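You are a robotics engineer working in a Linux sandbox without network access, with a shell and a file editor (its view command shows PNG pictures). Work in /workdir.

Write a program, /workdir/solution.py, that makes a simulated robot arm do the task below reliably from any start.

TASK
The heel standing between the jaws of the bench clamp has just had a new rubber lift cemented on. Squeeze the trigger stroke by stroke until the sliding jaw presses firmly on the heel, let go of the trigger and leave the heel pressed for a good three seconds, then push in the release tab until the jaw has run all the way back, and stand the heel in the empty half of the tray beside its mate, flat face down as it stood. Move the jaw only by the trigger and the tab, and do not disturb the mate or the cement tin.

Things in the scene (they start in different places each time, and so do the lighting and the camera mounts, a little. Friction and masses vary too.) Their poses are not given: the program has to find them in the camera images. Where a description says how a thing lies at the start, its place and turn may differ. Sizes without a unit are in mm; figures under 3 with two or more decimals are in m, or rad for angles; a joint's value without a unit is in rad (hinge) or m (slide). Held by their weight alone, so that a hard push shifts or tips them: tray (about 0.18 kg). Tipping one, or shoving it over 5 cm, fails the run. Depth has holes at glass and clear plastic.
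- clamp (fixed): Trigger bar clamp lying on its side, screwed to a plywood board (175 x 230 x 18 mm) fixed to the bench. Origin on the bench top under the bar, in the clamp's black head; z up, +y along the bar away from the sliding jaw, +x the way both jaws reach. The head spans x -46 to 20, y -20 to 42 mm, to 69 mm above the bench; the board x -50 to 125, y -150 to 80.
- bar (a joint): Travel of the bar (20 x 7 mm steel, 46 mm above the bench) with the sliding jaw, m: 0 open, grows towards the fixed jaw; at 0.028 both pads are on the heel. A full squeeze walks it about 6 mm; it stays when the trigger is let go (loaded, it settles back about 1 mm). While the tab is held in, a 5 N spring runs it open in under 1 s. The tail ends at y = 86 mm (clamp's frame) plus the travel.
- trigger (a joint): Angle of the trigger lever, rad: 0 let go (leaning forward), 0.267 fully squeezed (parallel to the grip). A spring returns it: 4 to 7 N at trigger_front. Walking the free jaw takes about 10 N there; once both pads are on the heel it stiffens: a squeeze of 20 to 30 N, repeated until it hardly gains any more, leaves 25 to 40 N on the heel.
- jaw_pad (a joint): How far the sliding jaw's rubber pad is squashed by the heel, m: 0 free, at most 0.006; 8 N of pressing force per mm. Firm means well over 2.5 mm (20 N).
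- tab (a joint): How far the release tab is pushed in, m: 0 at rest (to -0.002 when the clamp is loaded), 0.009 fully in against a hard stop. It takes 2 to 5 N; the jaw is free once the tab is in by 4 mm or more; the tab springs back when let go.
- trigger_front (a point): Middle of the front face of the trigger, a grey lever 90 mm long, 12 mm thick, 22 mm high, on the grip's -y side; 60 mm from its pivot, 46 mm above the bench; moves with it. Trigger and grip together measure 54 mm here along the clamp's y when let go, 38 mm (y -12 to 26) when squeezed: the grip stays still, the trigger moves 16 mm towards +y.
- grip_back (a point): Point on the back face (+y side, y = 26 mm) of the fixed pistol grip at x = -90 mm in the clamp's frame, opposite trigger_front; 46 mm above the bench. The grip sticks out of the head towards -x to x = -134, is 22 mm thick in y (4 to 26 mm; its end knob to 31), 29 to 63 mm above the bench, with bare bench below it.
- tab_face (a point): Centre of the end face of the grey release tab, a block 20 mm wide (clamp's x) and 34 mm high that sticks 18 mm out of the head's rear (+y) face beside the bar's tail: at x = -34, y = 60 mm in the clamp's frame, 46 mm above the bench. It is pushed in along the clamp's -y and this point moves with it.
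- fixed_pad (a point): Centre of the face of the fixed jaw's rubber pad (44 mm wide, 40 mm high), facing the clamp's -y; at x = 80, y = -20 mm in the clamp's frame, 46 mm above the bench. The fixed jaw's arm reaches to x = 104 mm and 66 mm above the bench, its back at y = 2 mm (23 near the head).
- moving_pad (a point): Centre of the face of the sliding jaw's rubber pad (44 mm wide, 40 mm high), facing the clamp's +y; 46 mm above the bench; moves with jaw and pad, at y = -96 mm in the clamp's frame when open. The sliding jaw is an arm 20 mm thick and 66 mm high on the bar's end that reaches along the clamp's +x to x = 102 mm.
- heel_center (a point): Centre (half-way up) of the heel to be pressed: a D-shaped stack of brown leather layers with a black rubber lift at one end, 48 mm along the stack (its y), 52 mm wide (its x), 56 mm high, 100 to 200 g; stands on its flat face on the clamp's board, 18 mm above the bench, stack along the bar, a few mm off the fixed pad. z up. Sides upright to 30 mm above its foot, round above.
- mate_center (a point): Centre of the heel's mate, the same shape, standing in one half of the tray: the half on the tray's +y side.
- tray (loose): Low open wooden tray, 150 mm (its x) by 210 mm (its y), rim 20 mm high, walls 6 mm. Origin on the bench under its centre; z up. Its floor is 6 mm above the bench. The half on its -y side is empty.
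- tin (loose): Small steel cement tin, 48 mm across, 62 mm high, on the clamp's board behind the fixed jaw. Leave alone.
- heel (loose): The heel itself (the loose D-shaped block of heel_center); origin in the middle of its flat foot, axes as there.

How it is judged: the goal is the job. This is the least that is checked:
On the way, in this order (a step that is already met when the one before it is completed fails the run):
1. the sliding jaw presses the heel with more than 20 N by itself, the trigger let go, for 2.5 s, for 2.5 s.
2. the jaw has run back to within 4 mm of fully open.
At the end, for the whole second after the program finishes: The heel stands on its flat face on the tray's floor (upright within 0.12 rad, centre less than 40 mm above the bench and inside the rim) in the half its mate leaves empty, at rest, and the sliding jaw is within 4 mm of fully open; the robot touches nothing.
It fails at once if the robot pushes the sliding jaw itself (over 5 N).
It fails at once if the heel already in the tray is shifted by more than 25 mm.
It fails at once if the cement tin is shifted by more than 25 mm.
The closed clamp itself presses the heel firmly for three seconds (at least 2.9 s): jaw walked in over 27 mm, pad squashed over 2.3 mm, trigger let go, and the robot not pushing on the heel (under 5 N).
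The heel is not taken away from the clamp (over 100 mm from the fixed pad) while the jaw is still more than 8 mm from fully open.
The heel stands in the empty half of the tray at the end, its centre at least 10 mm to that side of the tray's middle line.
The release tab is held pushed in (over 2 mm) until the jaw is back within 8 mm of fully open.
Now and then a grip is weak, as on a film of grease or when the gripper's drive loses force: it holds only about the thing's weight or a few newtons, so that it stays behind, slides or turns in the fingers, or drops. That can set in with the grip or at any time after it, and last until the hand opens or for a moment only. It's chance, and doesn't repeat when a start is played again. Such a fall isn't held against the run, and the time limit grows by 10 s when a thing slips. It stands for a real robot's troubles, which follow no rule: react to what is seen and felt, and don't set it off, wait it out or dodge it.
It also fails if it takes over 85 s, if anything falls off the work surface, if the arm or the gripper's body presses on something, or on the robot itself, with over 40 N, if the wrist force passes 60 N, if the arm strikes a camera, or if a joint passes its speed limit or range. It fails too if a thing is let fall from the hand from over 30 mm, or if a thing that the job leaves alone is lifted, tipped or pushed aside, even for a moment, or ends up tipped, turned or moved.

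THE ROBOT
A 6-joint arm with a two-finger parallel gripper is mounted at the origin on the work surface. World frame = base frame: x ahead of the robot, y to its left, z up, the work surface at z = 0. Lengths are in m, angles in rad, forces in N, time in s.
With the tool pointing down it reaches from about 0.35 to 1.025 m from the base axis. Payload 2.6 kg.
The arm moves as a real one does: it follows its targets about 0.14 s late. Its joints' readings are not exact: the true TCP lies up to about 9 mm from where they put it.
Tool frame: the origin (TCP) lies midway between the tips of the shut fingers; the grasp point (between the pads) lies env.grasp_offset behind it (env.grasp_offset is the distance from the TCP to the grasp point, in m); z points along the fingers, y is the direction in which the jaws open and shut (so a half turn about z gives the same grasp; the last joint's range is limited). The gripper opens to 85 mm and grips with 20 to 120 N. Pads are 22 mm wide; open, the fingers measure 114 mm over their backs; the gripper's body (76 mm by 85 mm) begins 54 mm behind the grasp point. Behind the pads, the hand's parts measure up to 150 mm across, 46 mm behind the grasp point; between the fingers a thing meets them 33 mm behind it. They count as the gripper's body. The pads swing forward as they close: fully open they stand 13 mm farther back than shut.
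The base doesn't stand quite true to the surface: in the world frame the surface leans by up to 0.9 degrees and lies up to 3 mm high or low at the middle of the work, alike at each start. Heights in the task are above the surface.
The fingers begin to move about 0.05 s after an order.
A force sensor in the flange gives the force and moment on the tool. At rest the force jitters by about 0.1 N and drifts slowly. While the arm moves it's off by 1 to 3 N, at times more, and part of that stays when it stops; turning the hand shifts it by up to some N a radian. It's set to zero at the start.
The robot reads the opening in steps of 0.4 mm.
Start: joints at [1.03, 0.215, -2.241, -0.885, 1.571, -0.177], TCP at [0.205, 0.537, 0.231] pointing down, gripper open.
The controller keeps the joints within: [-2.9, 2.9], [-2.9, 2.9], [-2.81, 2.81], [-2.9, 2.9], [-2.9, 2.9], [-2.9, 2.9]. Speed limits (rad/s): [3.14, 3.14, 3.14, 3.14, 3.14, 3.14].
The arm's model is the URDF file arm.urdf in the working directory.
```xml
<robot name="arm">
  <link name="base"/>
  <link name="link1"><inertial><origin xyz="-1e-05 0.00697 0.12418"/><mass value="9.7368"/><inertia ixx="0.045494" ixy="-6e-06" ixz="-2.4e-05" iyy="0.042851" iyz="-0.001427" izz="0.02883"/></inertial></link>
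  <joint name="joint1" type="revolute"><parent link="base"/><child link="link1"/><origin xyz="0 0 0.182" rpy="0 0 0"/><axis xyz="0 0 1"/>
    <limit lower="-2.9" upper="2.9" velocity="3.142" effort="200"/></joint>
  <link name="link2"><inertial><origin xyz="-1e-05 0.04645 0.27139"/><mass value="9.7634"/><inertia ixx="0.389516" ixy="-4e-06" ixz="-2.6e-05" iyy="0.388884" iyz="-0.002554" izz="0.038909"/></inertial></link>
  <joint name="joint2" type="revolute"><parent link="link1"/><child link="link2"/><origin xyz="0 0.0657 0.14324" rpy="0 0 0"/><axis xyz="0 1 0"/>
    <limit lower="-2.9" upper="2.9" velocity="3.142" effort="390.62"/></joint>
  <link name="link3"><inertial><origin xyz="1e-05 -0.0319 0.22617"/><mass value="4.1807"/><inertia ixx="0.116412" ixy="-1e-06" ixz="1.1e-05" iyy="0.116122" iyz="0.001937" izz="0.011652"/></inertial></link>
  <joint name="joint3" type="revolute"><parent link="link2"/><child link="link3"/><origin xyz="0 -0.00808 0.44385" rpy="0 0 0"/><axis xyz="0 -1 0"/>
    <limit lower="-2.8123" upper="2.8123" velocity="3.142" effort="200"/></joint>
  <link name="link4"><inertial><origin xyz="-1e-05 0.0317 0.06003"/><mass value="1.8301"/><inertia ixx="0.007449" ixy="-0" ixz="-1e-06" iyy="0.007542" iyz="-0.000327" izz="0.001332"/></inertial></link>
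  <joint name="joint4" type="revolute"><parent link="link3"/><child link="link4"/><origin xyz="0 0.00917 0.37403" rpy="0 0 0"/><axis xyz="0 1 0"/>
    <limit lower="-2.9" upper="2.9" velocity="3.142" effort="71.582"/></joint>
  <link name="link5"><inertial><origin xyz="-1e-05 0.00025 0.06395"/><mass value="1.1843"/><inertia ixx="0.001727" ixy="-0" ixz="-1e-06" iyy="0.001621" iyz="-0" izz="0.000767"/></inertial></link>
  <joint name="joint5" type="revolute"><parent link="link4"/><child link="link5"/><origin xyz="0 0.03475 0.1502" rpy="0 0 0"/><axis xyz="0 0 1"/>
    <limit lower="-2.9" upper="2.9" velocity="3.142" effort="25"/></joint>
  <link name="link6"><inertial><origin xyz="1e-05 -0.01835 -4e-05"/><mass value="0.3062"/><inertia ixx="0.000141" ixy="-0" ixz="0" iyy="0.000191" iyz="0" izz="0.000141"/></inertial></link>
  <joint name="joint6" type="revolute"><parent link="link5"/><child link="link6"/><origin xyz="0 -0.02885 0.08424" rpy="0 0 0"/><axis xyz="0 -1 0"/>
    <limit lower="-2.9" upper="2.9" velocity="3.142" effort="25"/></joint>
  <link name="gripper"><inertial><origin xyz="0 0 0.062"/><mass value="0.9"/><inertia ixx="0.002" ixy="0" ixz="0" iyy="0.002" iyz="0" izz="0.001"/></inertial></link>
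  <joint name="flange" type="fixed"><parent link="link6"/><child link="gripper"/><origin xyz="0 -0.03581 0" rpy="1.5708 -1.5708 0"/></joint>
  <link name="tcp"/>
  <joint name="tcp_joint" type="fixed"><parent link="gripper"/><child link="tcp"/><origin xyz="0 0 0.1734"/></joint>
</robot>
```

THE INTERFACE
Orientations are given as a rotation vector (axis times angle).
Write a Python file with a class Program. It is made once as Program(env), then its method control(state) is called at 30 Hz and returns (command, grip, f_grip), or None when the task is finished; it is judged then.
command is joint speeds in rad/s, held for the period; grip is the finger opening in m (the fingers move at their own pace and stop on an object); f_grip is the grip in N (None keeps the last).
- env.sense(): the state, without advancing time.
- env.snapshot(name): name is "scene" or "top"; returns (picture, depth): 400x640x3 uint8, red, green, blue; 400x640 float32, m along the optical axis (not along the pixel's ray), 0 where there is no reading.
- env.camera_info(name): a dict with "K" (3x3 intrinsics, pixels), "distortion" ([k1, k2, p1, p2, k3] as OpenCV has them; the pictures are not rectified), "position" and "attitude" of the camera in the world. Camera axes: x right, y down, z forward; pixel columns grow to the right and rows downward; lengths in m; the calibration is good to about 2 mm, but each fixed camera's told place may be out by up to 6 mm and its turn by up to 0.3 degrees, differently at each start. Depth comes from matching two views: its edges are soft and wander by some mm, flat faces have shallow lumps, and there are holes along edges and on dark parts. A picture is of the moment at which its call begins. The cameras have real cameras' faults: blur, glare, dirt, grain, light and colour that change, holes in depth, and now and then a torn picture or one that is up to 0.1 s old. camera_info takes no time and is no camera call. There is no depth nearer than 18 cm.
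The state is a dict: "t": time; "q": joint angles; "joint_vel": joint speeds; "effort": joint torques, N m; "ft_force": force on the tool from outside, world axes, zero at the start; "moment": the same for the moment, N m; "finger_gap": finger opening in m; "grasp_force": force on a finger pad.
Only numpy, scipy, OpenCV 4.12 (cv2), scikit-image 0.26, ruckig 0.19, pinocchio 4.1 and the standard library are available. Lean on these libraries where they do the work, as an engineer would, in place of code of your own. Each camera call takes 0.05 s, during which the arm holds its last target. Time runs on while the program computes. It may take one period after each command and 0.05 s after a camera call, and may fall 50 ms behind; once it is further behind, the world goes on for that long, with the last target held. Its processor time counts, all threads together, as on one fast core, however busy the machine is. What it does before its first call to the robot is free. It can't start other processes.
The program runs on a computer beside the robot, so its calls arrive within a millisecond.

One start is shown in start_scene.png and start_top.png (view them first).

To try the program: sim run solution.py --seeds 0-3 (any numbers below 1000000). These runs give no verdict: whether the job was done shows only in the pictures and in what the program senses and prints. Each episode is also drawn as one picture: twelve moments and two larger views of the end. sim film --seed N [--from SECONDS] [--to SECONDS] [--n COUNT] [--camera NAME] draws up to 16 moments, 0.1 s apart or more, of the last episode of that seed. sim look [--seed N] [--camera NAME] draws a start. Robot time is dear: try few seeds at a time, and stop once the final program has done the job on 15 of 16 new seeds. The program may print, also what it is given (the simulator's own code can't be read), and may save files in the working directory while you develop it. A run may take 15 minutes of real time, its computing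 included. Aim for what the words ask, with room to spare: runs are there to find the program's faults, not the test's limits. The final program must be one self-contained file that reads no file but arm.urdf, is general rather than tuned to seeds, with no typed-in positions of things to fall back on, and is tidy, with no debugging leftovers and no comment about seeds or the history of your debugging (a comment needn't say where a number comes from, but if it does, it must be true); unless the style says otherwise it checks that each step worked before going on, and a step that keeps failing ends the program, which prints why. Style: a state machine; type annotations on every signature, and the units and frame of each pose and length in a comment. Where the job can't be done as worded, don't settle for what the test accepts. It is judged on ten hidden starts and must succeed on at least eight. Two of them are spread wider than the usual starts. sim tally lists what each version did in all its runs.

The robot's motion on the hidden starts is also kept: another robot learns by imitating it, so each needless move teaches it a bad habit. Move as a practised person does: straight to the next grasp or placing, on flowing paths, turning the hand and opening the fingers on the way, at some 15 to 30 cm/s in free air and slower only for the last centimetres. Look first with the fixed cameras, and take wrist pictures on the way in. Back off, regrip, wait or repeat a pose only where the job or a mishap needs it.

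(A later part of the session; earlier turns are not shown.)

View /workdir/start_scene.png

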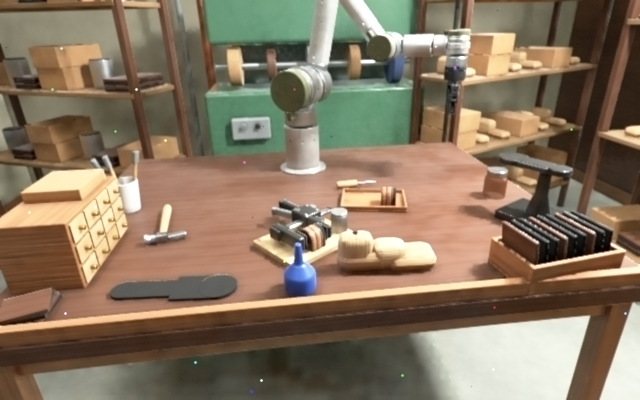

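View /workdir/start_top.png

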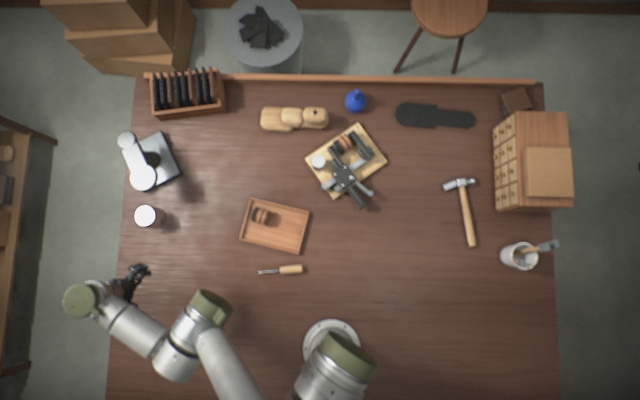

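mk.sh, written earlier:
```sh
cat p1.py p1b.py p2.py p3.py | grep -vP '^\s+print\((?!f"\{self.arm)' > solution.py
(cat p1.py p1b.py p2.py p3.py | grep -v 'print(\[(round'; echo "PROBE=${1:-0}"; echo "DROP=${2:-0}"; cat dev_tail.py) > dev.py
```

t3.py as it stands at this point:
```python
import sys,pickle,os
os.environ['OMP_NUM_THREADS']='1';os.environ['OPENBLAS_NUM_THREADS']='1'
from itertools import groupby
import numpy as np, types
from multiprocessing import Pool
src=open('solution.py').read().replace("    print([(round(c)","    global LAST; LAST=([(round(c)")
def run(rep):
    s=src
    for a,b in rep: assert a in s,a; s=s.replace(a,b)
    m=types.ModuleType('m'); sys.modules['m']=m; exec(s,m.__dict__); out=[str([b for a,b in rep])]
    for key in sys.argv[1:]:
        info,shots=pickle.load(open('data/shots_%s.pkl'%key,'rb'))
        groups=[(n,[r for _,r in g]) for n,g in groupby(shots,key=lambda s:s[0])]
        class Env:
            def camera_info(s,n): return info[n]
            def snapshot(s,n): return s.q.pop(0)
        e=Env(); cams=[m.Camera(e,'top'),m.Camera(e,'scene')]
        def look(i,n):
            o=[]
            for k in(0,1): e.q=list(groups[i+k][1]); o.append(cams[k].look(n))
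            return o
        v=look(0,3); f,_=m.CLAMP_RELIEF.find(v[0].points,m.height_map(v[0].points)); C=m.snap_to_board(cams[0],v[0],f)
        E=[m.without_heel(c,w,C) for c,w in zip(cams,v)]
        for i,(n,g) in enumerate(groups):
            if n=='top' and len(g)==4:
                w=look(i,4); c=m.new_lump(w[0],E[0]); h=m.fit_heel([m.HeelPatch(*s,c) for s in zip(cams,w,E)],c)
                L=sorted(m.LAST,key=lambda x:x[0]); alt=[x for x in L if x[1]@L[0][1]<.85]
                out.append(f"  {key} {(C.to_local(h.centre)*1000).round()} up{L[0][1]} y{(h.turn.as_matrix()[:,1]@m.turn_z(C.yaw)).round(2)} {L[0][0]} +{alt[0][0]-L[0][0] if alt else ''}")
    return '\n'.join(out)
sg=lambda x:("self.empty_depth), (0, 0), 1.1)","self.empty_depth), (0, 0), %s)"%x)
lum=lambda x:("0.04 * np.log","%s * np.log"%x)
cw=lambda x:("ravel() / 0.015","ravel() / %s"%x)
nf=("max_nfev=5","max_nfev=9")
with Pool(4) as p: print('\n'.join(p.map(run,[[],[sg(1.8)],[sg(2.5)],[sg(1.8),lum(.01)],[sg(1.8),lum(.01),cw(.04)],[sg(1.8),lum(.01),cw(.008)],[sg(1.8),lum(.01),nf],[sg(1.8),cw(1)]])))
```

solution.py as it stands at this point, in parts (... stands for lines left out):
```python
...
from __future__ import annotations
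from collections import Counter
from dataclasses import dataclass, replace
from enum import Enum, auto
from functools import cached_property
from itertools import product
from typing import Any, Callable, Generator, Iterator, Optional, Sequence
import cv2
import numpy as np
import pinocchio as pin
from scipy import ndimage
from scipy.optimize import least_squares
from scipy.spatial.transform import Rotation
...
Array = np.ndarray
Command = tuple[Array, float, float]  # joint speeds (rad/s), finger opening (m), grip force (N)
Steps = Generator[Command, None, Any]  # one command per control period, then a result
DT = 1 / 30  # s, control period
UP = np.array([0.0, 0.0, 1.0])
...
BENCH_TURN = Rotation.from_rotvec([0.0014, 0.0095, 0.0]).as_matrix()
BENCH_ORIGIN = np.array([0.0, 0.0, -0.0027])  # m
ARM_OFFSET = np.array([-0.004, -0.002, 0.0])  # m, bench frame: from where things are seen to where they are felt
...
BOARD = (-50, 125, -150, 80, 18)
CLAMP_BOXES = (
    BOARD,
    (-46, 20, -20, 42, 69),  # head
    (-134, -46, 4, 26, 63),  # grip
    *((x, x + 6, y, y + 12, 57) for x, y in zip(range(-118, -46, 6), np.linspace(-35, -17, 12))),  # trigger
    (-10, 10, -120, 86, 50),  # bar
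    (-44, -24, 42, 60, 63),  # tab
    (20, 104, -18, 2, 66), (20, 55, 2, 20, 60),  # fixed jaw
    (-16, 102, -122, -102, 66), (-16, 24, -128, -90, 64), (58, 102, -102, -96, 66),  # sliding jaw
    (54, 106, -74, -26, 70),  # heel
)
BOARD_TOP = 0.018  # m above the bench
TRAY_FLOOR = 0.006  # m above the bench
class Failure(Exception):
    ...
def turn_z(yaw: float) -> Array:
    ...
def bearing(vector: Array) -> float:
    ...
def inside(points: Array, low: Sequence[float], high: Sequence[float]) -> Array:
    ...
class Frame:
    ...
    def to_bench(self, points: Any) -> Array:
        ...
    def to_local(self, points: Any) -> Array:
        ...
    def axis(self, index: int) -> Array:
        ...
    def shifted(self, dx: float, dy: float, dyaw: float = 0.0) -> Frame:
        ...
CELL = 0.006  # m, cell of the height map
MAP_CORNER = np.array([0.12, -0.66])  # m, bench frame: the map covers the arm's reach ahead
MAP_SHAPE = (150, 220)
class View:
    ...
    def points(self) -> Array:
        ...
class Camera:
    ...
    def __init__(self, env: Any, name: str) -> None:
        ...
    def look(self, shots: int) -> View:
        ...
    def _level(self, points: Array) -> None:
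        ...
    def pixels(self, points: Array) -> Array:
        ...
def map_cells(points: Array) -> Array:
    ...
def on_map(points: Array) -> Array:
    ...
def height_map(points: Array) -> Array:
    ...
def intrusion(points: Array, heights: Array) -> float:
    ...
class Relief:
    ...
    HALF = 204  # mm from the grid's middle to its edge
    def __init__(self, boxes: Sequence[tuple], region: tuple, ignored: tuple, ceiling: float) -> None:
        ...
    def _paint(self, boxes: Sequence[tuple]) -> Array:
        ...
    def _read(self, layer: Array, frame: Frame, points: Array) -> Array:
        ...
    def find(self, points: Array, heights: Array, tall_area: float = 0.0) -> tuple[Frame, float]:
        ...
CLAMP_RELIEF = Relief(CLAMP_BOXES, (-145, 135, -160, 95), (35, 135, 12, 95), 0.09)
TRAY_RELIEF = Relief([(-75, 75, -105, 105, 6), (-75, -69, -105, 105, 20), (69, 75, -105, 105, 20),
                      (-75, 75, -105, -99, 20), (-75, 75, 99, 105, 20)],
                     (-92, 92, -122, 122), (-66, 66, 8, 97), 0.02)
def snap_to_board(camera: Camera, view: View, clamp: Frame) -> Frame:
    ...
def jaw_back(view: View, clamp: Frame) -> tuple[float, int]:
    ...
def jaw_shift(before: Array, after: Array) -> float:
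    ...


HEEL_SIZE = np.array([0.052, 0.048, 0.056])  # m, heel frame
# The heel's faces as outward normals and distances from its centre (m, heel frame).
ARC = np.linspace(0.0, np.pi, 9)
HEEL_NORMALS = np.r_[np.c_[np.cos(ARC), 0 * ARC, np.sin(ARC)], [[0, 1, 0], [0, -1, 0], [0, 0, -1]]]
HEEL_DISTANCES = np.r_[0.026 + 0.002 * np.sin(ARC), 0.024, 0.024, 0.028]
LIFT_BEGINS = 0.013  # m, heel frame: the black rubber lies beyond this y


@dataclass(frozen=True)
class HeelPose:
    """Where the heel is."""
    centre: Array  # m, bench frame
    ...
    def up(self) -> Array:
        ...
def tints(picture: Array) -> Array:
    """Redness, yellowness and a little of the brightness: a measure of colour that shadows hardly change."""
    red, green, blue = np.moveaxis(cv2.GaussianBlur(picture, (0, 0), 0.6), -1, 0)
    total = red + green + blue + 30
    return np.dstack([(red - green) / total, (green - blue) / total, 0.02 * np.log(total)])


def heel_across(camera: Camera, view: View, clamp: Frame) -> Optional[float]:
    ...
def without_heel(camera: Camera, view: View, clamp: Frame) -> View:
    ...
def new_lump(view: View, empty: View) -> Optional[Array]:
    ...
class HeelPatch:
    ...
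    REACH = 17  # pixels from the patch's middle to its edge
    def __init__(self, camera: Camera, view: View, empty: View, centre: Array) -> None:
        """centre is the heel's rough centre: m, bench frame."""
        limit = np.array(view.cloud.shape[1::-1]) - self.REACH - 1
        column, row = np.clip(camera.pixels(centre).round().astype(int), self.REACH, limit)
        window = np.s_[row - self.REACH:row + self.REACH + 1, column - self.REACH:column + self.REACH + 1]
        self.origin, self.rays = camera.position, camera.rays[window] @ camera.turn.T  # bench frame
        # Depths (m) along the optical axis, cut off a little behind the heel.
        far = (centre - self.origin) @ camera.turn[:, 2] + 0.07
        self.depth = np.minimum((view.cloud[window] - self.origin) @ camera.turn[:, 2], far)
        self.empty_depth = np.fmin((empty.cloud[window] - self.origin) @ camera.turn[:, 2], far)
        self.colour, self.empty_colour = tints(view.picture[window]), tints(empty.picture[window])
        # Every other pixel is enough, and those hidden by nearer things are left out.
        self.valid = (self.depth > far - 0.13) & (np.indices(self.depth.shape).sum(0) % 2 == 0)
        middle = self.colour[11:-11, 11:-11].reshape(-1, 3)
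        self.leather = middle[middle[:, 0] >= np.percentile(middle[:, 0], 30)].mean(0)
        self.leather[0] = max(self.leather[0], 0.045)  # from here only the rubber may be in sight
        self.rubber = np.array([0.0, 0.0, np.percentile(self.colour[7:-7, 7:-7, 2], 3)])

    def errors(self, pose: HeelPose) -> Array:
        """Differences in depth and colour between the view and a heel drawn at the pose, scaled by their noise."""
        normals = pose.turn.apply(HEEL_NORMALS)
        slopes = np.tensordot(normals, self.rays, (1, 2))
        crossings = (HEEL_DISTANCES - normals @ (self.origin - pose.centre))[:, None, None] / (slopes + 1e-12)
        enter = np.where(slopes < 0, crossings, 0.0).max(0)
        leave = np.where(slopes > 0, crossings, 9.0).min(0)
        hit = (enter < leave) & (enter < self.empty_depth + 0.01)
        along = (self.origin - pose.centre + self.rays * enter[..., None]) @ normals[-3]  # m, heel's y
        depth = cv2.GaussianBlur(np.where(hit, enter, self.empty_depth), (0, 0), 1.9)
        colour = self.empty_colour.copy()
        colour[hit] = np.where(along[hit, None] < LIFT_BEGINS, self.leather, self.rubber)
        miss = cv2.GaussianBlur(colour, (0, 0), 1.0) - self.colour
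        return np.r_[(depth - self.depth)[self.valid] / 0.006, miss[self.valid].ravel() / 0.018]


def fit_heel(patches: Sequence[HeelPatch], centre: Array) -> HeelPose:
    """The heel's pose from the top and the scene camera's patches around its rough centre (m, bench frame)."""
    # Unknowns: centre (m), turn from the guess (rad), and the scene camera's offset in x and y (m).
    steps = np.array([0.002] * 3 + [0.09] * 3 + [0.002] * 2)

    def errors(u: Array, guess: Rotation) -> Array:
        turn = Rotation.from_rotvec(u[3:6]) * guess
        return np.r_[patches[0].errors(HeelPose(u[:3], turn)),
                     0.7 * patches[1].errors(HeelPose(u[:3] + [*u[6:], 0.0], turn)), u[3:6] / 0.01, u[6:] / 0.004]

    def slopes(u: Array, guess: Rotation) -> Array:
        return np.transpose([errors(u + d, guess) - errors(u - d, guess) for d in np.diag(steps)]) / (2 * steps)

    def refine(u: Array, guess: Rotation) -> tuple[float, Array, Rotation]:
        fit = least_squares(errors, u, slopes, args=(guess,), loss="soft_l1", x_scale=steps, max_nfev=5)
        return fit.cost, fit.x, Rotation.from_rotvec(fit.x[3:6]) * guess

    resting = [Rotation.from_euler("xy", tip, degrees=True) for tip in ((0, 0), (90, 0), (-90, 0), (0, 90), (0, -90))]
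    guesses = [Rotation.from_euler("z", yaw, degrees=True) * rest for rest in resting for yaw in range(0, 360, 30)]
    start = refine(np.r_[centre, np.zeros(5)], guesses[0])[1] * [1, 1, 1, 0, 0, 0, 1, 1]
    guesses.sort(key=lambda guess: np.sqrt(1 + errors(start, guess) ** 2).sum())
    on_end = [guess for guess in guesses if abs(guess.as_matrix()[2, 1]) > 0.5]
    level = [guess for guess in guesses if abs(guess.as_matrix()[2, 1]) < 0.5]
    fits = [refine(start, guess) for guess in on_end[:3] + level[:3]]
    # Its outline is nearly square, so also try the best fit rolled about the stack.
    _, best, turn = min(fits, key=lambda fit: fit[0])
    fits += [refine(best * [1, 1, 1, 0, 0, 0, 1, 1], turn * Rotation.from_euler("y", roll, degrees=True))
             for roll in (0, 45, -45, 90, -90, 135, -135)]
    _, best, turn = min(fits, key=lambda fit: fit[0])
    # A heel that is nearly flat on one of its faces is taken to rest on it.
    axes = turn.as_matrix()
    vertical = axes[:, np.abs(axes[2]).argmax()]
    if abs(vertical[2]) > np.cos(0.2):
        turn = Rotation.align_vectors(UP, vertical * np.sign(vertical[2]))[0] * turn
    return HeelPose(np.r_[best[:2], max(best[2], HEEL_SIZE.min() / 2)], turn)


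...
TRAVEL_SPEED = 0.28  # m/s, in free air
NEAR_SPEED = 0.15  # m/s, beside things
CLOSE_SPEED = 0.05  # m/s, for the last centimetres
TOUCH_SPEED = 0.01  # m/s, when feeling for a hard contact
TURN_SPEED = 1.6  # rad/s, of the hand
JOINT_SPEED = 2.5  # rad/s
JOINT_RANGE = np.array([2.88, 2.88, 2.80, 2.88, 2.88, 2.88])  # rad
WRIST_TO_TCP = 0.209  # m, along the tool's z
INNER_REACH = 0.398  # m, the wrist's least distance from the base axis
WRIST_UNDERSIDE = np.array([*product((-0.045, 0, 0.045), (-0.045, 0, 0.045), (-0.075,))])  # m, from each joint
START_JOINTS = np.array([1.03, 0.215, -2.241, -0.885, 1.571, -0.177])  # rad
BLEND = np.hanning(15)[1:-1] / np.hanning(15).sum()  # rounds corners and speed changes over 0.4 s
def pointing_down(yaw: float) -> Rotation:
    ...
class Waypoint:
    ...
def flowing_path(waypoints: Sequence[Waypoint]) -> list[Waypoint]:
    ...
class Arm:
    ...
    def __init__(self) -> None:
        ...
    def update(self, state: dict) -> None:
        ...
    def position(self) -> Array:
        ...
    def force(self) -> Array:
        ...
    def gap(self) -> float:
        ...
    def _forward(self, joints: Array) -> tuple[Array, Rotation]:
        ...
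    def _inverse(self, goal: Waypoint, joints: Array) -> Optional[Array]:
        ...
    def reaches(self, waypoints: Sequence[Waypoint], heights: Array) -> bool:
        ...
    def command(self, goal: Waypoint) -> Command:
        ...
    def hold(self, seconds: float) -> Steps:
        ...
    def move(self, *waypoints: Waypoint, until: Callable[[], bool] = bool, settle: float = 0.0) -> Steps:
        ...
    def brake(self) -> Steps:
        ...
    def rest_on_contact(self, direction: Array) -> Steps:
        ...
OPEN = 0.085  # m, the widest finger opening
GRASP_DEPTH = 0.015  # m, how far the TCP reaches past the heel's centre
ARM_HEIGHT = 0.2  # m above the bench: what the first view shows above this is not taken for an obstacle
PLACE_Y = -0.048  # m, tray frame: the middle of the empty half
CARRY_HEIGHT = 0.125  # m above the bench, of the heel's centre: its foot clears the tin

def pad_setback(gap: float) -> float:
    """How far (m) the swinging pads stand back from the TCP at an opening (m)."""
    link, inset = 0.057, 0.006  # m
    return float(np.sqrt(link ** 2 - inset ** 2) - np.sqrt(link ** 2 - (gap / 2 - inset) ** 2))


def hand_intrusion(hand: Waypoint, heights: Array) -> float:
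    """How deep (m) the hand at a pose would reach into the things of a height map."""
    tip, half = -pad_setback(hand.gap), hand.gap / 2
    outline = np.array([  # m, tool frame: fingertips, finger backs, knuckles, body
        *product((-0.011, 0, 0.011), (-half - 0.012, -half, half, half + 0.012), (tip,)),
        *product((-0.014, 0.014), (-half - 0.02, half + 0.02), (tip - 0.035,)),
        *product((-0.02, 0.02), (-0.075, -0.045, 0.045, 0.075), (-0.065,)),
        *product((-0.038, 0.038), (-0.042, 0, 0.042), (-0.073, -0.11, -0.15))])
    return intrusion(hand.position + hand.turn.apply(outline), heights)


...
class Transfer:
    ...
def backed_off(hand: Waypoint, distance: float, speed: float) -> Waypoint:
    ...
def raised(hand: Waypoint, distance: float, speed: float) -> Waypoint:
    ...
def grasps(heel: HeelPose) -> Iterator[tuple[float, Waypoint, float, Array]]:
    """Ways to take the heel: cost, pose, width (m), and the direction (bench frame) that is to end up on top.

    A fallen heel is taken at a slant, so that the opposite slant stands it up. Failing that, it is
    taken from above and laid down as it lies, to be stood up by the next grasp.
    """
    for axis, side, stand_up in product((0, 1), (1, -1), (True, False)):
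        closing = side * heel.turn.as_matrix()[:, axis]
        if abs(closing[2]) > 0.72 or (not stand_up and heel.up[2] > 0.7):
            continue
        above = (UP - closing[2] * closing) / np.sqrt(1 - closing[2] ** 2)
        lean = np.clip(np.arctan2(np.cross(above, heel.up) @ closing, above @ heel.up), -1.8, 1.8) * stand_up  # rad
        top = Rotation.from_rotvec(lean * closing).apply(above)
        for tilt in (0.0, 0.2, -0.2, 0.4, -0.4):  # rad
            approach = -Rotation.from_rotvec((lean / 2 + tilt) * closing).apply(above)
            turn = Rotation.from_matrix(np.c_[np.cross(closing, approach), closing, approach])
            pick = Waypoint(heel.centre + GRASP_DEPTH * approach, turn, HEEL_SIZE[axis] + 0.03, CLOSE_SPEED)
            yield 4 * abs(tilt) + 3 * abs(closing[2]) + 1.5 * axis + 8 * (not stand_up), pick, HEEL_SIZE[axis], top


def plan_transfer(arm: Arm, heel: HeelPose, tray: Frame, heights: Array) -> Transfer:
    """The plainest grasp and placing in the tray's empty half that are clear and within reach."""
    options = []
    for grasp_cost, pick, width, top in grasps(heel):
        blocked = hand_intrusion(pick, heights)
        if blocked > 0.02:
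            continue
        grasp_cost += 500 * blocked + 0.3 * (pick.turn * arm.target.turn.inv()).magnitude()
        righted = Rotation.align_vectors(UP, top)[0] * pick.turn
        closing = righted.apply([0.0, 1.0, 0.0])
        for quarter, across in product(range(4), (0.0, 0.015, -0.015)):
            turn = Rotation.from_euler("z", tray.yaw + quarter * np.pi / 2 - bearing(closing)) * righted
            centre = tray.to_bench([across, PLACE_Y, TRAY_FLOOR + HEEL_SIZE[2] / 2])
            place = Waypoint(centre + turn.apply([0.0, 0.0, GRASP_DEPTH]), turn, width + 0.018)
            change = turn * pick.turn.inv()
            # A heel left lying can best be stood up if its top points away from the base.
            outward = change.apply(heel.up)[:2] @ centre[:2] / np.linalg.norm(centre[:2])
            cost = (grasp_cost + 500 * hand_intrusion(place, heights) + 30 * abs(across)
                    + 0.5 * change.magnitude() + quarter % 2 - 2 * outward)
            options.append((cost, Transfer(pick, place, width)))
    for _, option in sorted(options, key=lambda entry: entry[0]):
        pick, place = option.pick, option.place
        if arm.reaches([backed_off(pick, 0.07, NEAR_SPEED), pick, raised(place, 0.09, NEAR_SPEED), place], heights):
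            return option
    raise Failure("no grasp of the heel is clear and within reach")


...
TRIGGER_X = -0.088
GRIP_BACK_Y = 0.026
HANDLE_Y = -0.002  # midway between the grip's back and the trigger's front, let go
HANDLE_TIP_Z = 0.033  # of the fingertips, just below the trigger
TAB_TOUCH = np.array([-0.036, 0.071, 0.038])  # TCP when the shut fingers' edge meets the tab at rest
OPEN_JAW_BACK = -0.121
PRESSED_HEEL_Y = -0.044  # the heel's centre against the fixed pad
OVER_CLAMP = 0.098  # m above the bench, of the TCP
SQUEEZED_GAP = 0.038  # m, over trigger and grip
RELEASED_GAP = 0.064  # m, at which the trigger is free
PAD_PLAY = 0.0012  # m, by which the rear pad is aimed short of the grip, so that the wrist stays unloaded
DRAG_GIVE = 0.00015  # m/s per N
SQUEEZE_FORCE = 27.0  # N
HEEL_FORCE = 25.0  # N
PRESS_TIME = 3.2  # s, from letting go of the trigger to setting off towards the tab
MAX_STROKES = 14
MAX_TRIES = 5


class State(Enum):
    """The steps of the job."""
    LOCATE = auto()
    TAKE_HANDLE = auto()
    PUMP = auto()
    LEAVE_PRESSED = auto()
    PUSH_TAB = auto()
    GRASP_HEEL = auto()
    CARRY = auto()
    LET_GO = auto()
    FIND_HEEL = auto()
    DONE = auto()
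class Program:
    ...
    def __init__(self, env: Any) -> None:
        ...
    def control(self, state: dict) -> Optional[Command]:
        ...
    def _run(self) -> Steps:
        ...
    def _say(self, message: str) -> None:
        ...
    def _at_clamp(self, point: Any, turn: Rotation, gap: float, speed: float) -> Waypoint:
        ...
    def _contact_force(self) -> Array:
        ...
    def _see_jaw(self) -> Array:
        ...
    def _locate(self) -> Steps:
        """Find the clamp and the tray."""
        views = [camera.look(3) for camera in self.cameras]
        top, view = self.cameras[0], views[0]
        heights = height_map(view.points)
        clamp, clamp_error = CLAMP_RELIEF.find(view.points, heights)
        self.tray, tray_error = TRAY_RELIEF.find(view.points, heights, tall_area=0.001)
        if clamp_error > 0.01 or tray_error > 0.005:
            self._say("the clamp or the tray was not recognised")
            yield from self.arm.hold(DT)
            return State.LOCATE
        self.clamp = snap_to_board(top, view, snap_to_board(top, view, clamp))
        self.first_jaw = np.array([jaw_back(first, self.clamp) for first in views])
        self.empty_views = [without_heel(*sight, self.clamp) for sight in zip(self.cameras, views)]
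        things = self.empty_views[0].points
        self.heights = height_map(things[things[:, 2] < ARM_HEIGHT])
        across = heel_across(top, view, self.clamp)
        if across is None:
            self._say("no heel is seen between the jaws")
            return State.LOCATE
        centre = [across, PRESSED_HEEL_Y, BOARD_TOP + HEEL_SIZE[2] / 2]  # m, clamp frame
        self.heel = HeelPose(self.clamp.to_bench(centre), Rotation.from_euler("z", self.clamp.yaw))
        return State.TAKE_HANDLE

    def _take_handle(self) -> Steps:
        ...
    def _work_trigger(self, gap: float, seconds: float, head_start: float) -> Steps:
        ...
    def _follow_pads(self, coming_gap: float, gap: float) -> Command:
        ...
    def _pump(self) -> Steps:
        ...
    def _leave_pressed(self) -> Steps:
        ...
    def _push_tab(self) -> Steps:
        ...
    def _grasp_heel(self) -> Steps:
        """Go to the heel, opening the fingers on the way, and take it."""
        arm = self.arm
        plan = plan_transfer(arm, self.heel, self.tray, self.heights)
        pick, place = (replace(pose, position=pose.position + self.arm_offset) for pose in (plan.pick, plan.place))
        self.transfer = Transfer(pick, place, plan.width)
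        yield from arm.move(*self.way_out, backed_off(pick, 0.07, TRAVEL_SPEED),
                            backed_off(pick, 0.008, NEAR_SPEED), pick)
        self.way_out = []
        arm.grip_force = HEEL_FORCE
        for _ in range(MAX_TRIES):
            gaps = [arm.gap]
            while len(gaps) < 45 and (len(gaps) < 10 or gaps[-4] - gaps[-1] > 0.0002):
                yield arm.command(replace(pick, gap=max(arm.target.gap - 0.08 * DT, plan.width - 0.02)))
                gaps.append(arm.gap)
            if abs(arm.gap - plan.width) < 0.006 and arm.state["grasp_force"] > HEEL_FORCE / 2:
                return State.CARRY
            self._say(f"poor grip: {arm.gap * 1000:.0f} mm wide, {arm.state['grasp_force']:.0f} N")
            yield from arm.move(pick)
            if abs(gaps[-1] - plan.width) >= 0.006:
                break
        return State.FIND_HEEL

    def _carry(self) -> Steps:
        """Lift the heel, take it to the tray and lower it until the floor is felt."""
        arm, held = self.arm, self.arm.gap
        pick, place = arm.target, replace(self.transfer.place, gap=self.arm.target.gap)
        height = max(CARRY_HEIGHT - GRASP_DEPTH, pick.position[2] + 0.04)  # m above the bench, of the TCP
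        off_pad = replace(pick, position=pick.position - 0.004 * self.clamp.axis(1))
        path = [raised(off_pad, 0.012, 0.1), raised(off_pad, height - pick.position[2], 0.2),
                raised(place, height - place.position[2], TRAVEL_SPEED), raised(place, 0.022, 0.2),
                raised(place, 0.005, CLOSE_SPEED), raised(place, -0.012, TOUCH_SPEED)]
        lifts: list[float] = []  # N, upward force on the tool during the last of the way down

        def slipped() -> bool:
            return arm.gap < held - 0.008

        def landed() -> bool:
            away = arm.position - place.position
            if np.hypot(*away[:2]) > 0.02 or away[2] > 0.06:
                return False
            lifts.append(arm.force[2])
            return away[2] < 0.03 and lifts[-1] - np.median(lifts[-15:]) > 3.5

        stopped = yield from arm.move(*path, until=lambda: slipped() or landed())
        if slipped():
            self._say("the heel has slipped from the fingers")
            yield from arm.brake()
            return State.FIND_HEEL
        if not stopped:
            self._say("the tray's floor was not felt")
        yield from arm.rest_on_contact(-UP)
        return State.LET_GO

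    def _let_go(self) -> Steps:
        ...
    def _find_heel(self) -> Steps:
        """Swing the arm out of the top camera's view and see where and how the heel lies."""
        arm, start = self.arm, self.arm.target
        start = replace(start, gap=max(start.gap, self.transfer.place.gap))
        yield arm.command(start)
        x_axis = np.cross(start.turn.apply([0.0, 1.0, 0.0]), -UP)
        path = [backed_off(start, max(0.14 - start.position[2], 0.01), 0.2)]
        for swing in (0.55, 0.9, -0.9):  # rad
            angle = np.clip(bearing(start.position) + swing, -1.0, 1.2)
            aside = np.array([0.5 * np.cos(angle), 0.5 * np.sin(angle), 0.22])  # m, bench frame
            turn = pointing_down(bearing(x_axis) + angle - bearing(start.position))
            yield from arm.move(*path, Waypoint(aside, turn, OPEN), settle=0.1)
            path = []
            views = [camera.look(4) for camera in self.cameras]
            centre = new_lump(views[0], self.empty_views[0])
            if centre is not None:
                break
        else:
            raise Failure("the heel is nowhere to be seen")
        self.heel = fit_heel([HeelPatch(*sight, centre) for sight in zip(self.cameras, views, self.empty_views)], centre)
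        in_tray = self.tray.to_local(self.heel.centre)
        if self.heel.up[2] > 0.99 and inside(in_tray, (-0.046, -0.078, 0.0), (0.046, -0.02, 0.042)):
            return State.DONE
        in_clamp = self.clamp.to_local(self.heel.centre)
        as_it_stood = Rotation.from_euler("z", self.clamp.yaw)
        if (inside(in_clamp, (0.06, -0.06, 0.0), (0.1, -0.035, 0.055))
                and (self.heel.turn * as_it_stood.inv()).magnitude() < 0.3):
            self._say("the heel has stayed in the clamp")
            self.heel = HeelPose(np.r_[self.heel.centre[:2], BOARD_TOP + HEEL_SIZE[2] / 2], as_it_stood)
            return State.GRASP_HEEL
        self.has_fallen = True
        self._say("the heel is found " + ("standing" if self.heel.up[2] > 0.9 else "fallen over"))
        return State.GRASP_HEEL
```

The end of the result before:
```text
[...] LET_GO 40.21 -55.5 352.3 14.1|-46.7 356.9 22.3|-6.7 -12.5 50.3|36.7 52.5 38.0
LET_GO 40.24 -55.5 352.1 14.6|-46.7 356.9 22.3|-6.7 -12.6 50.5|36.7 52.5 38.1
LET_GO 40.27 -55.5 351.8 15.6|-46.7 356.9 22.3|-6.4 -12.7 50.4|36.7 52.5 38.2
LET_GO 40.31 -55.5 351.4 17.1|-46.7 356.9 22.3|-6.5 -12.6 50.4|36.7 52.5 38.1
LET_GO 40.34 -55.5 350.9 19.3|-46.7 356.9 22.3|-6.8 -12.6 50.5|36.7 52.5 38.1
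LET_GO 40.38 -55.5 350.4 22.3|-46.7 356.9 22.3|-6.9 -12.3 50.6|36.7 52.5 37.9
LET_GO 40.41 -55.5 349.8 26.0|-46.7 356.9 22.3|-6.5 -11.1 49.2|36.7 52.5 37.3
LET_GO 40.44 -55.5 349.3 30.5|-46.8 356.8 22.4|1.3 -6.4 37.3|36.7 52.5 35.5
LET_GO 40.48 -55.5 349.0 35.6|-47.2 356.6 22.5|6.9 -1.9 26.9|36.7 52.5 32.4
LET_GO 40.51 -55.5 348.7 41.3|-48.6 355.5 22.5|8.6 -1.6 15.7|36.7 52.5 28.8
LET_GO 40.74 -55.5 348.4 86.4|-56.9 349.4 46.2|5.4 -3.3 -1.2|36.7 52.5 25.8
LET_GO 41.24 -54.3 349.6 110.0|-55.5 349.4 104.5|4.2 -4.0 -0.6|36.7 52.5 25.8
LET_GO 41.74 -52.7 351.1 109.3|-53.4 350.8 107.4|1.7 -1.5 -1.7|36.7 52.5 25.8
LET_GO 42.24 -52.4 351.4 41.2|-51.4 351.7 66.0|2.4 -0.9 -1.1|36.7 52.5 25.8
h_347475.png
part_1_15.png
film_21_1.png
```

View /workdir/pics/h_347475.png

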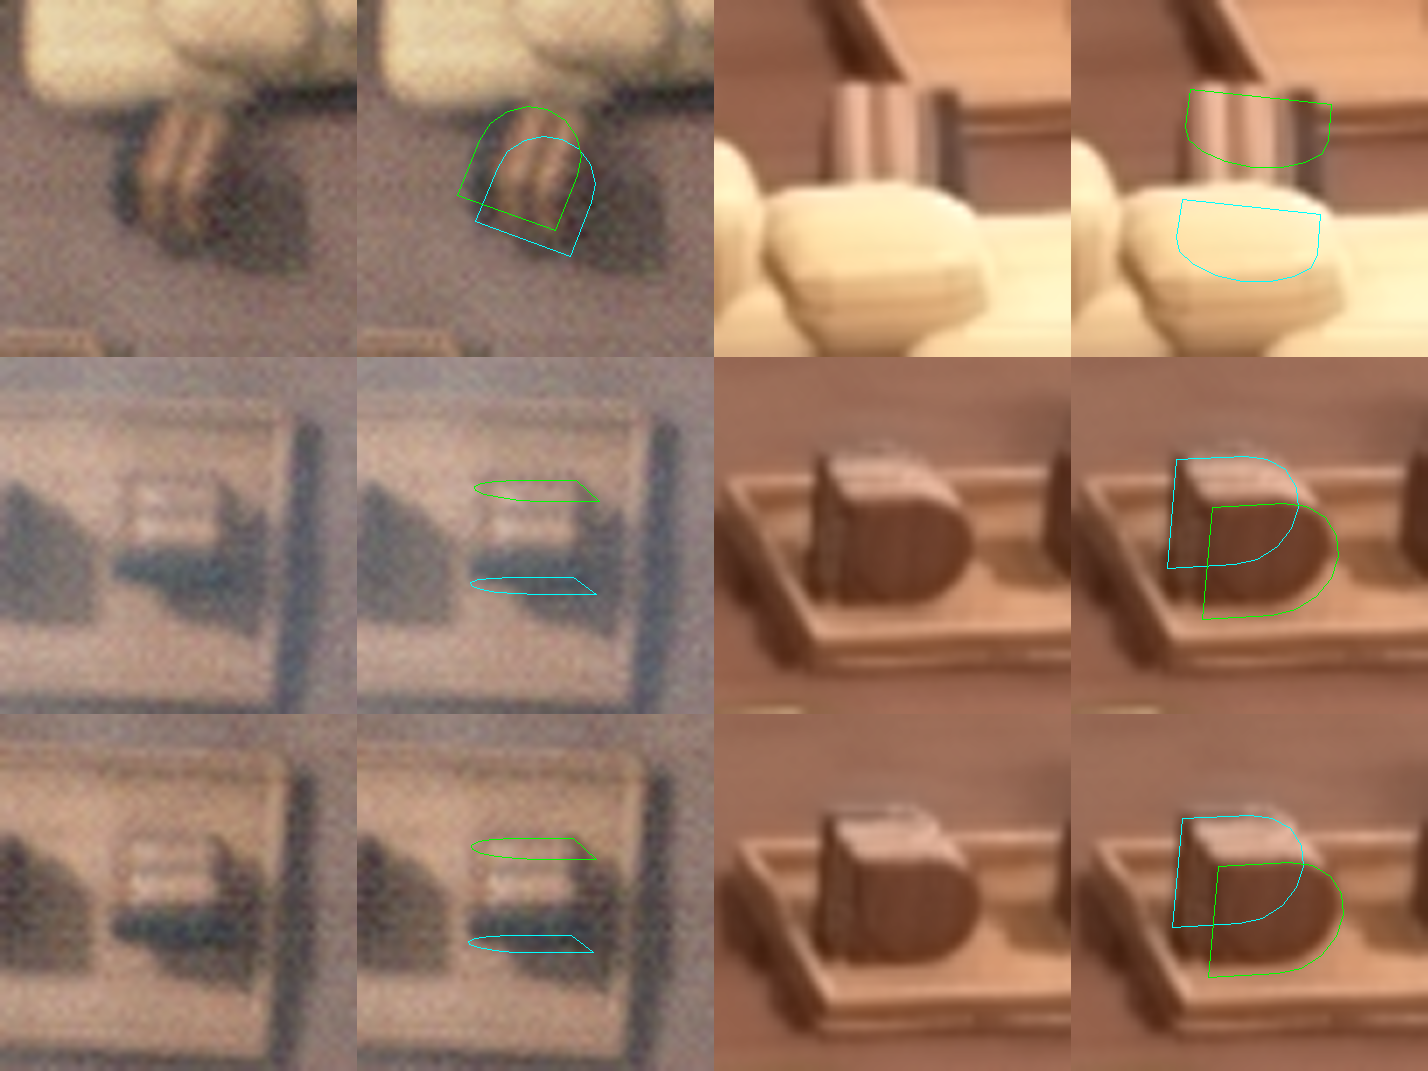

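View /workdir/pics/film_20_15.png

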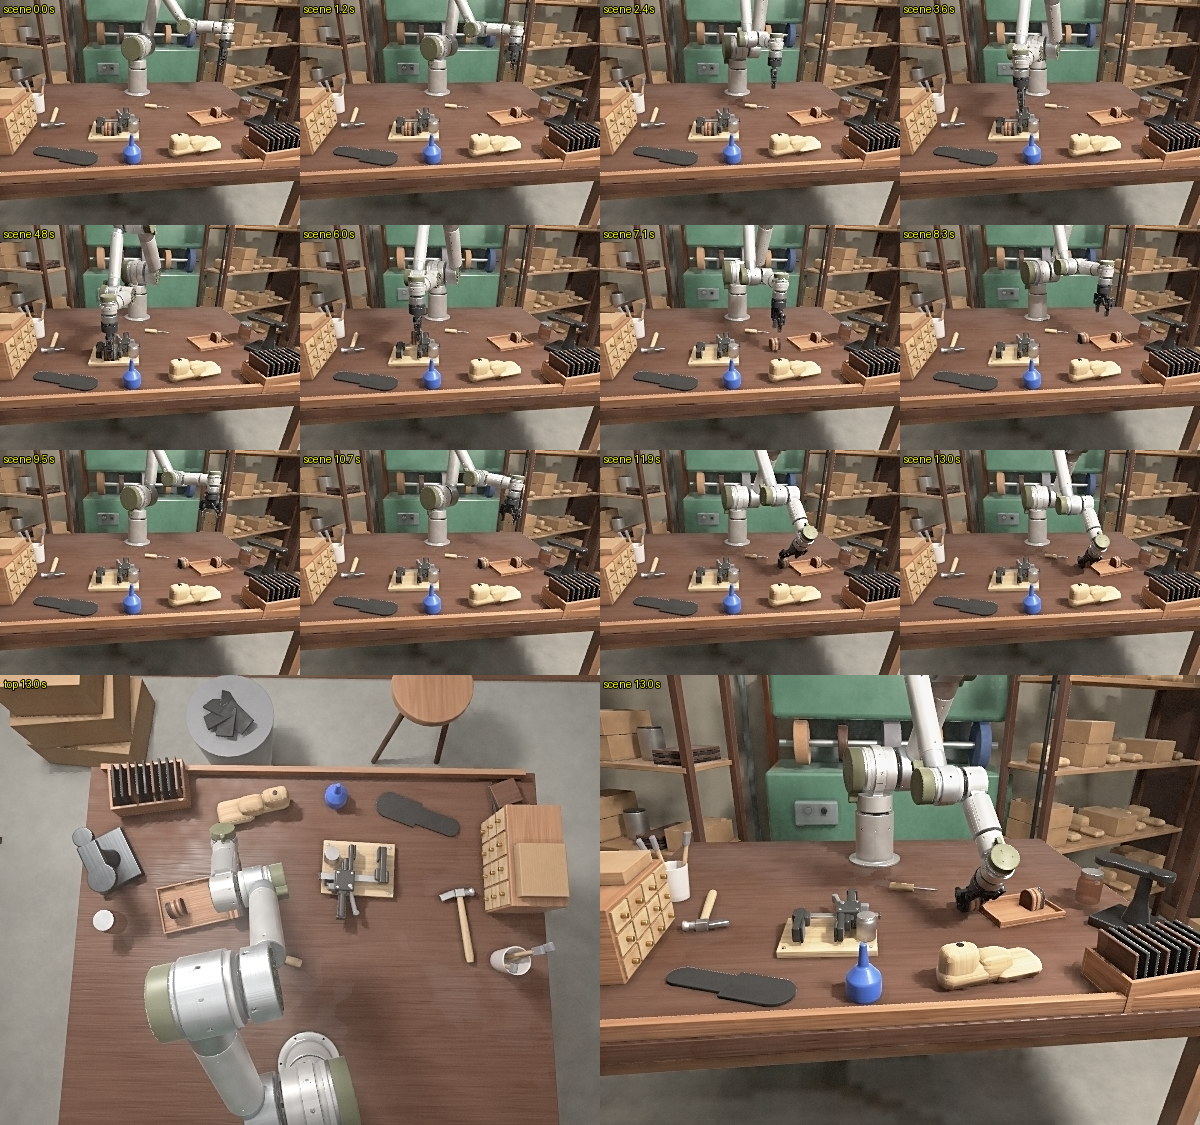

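```bash
cd /workdir; python3 - <<'E'
s=open('p1b.py').read()
s=s.replace("        miss = cv2","        for middle in DARK_LAYERS:\n            colour[hit & (np.abs(along - middle) < 0.0045), 2] -= 0.45 * BRIGHTNESS_WEIGHT\n        miss = cv2")
s=s.replace("0.02 * np.log","BRIGHTNESS_WEIGHT * np.log").replace("LIFT_BEGINS = ","DARK_LAYERS = (-0.02, -0.002)  # m, heel frame: the y of the darker leather layers\nBRIGHTNESS_WEIGHT = 0.04  # of log brightness, beside the hue\nLIFT_BEGINS = ")
s=s.replace("        self.rubber =","        self.leather[2] = np.percentile(middle[:, 2], 80)\n        self.rubber =")
s=s.replace("        # Every other pixel","        self.empty_colour += np.median(self.colour - self.empty_colour, axis=(0, 1))  # the light drifts\n        # Every other pixel")
s=s.replace("        middle = self.colour[11:-11, 11:-11].reshape(-1, 3)\n","        middle = self.colour[11:-11, 11:-11].reshape(-1, 3)\n        body = self.depth < self.empty_depth - 0.03\n        if body.sum() > 30:\n            middle = self.colour[body]\n")
s=s.replace("np.percentile(self.colour[7:-7, 7:-7, 2], 3)","np.percentile(middle[:, 2], 3)").replace("np.cos(0.2):","np.cos(0.25):").replace("for middle in DARK","for layer in DARK").replace("along - middle","along - layer")
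open('p1b.py','w').write(s)

s=open('p3.py').read()
s=s.replace("        things = self.empty_views[0].points\n        self.heights = height_map(things[things[:, 2] < ARM_HEIGHT])\n","        self.heights = obstacle_map(self.empty_views[0].points, self.tray)\n")
s=s.replace("def hand_intrusion",'''def obstacle_map(points: Array, tray: Frame) -> Array:
    """Height map (m) of points (m, bench frame), grown by a cell, with the tray's thin rim at its full height."""
    heights = ndimage.maximum_filter(height_map(points[points[:, 2] < ARM_HEIGHT]), 3)
    cells = tray.to_local(np.dstack([MAP_CORNER + np.dstack(np.indices(MAP_SHAPE)) * CELL, 0 * heights]))
    rim = np.abs((np.abs(cells[..., :2]) - [0.072, 0.102]).max(-1)) < 0.008
    return np.maximum(heights, 0.022 * rim)


def hand_intrusion''')
s=s.replace("product((0, 1), (1, -1), (True, False))","product((0, 1, 2), (1, -1), (True, False))").replace("(not stand_up and heel.up[2] > 0.7):","(axis == 2 if stand_up else heel.up[2] > 0.7):").replace("1.5 * axis","1.5 * (axis > 0)")
s=s.replace("            yield 4 * abs(tilt) + 3 * abs(closing[2]) + 1.5 * (axis > 0) + 8 * (not stand_up), pick,","            cost = 4 * abs(tilt) + 3 * abs(closing[2]) + 1.5 * (axis > 0) + 8 * (not stand_up)\n            yield cost, pick,")
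s=s.replace("blocked = hand_intrusion(pick, heights)\n        if blocked > 0.02:","blocked = max(hand_intrusion(pose, heights)\n                      for pose in (pick, replace(pick, gap=width), backed_off(pick, 0.03, NEAR_SPEED)))\n        if blocked > 0.025:")
a=s.index("        yield from arm.move(*self.way_out, backed");b=s.index("    def _carry")
s=s[:a]+'''        approach = pick.turn.apply([0.0, 0.0, 1.0])
        pushes: list[float] = []  # N, force against the approach in each period near the heel

        def blocked() -> bool:
            if np.linalg.norm(arm.position - pick.position) > 0.09:
                return False
            pushes.append(-arm.force @ approach)
            return pushes[-1] - pushes[0] > 18.0

        path = [*self.way_out, backed_off(pick, 0.07, TRAVEL_SPEED),
                backed_off(pick, 0.008, CLOSE_SPEED if self.has_fallen else NEAR_SPEED), pick]
        self.way_out = []
        arm.grip_force = HEEL_FORCE
        yield from arm.move(*path, until=blocked)
        for _ in range(MAX_TRIES):
            gaps = [arm.gap]
            while len(gaps) < 45 and (len(gaps) < 10 or gaps[-4] - gaps[-1] > 0.0002):
                if blocked() and arm.gap > plan.width + 0.002:
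                    self._say("the fingers have met something")
                    yield from arm.rest_on_contact(approach)
                    return State.FIND_HEEL
                yield arm.command(replace(pick, gap=max(arm.target.gap - 0.08 * DT, plan.width - 0.02)))
                gaps.append(arm.gap)
            right_width = abs(arm.gap - plan.width) < 0.006
            if right_width and arm.state["grasp_force"] > 0.6 * HEEL_FORCE:
                return State.CARRY
            self._say(f"poor grip: {arm.gap * 1000:.0f} mm wide, {arm.state['grasp_force']:.0f} N")
            yield from arm.move(pick)
            if not right_width:
                break
        return State.FIND_HEEL

'''+s[b:]
s=s.replace("MAX_TRIES = 5","MAX_TRIES = 6").replace("self.heel.up[2] > 0.99 and","self.heel.up[2] > 0.9 and")
s=s.replace("        if self.heel.up[2] > 0.9 and","        # Clear of the rim the heel has nothing to lean on, so if it is roughly upright it stands flat.\n        if self.heel.up[2] > 0.9 and").replace("(-0.046, -0.078, 0.0), (0.046, -0.02, 0.042)","(-0.036, -0.068, 0.0), (0.036, -0.024, 0.042)")
open('p3.py','w').write(s)
s=open('t3.py').read()
s=s[:s.index("sg=lambda")]+'''lum=lambda x:("WEIGHT = 0.04","WEIGHT = %s"%x)
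with Pool(4) as p: print('\\n'.join(p.map(run,[[lum(.02)],[],[lum(.07)],[("ravel() / 0.018","ravel() / 0.01")]])))
'''
open('t3.py','w').write(s.replace("open('solution.py').read()","''.join(open(f).read() for f in('p1.py','p1b.py'))"))
E
sh mk.sh 0 1; python3 t3.py 313127 320188 332650 347475
```

```text
multiprocessing.pool.RemoteTraceback: 
"""
Traceback (most recent call last):
  File "/workdir/t3.py", line 22, in run
    v=look(0,3); f,_=m.CLAMP_RELIEF.find(v[0].points,m.height_map(v[0].points)); C=m.snap_to_board(cams[0],v[0],f)
  File "/workdir/t3.py", line 20, in look
    for k in(0,1): e.q=list(groups[i+k][1]); o.append(cams[k].look(n))
                            ~~~~~~^^^^^
IndexError: list index out of range
"""

The above exception was the direct cause of the following exception:

Traceback (most recent call last):
  File "/workdir/t3.py", line 31, in <module>
    with Pool(4) as p: print('\n'.join(p.map(run,[[lum(.02)],[],[lum(.07)],[("ravel() / 0.018","ravel() / 0.01")]])))
                                       ~~~~~^^^^^^^^^^^^^^^^^^^^^^^^^^^^^^^^^^^^^^^^^^^^^^^^^^^^^^^^^^^^^^^^^^^^^^^
IndexError: list index out of range
```

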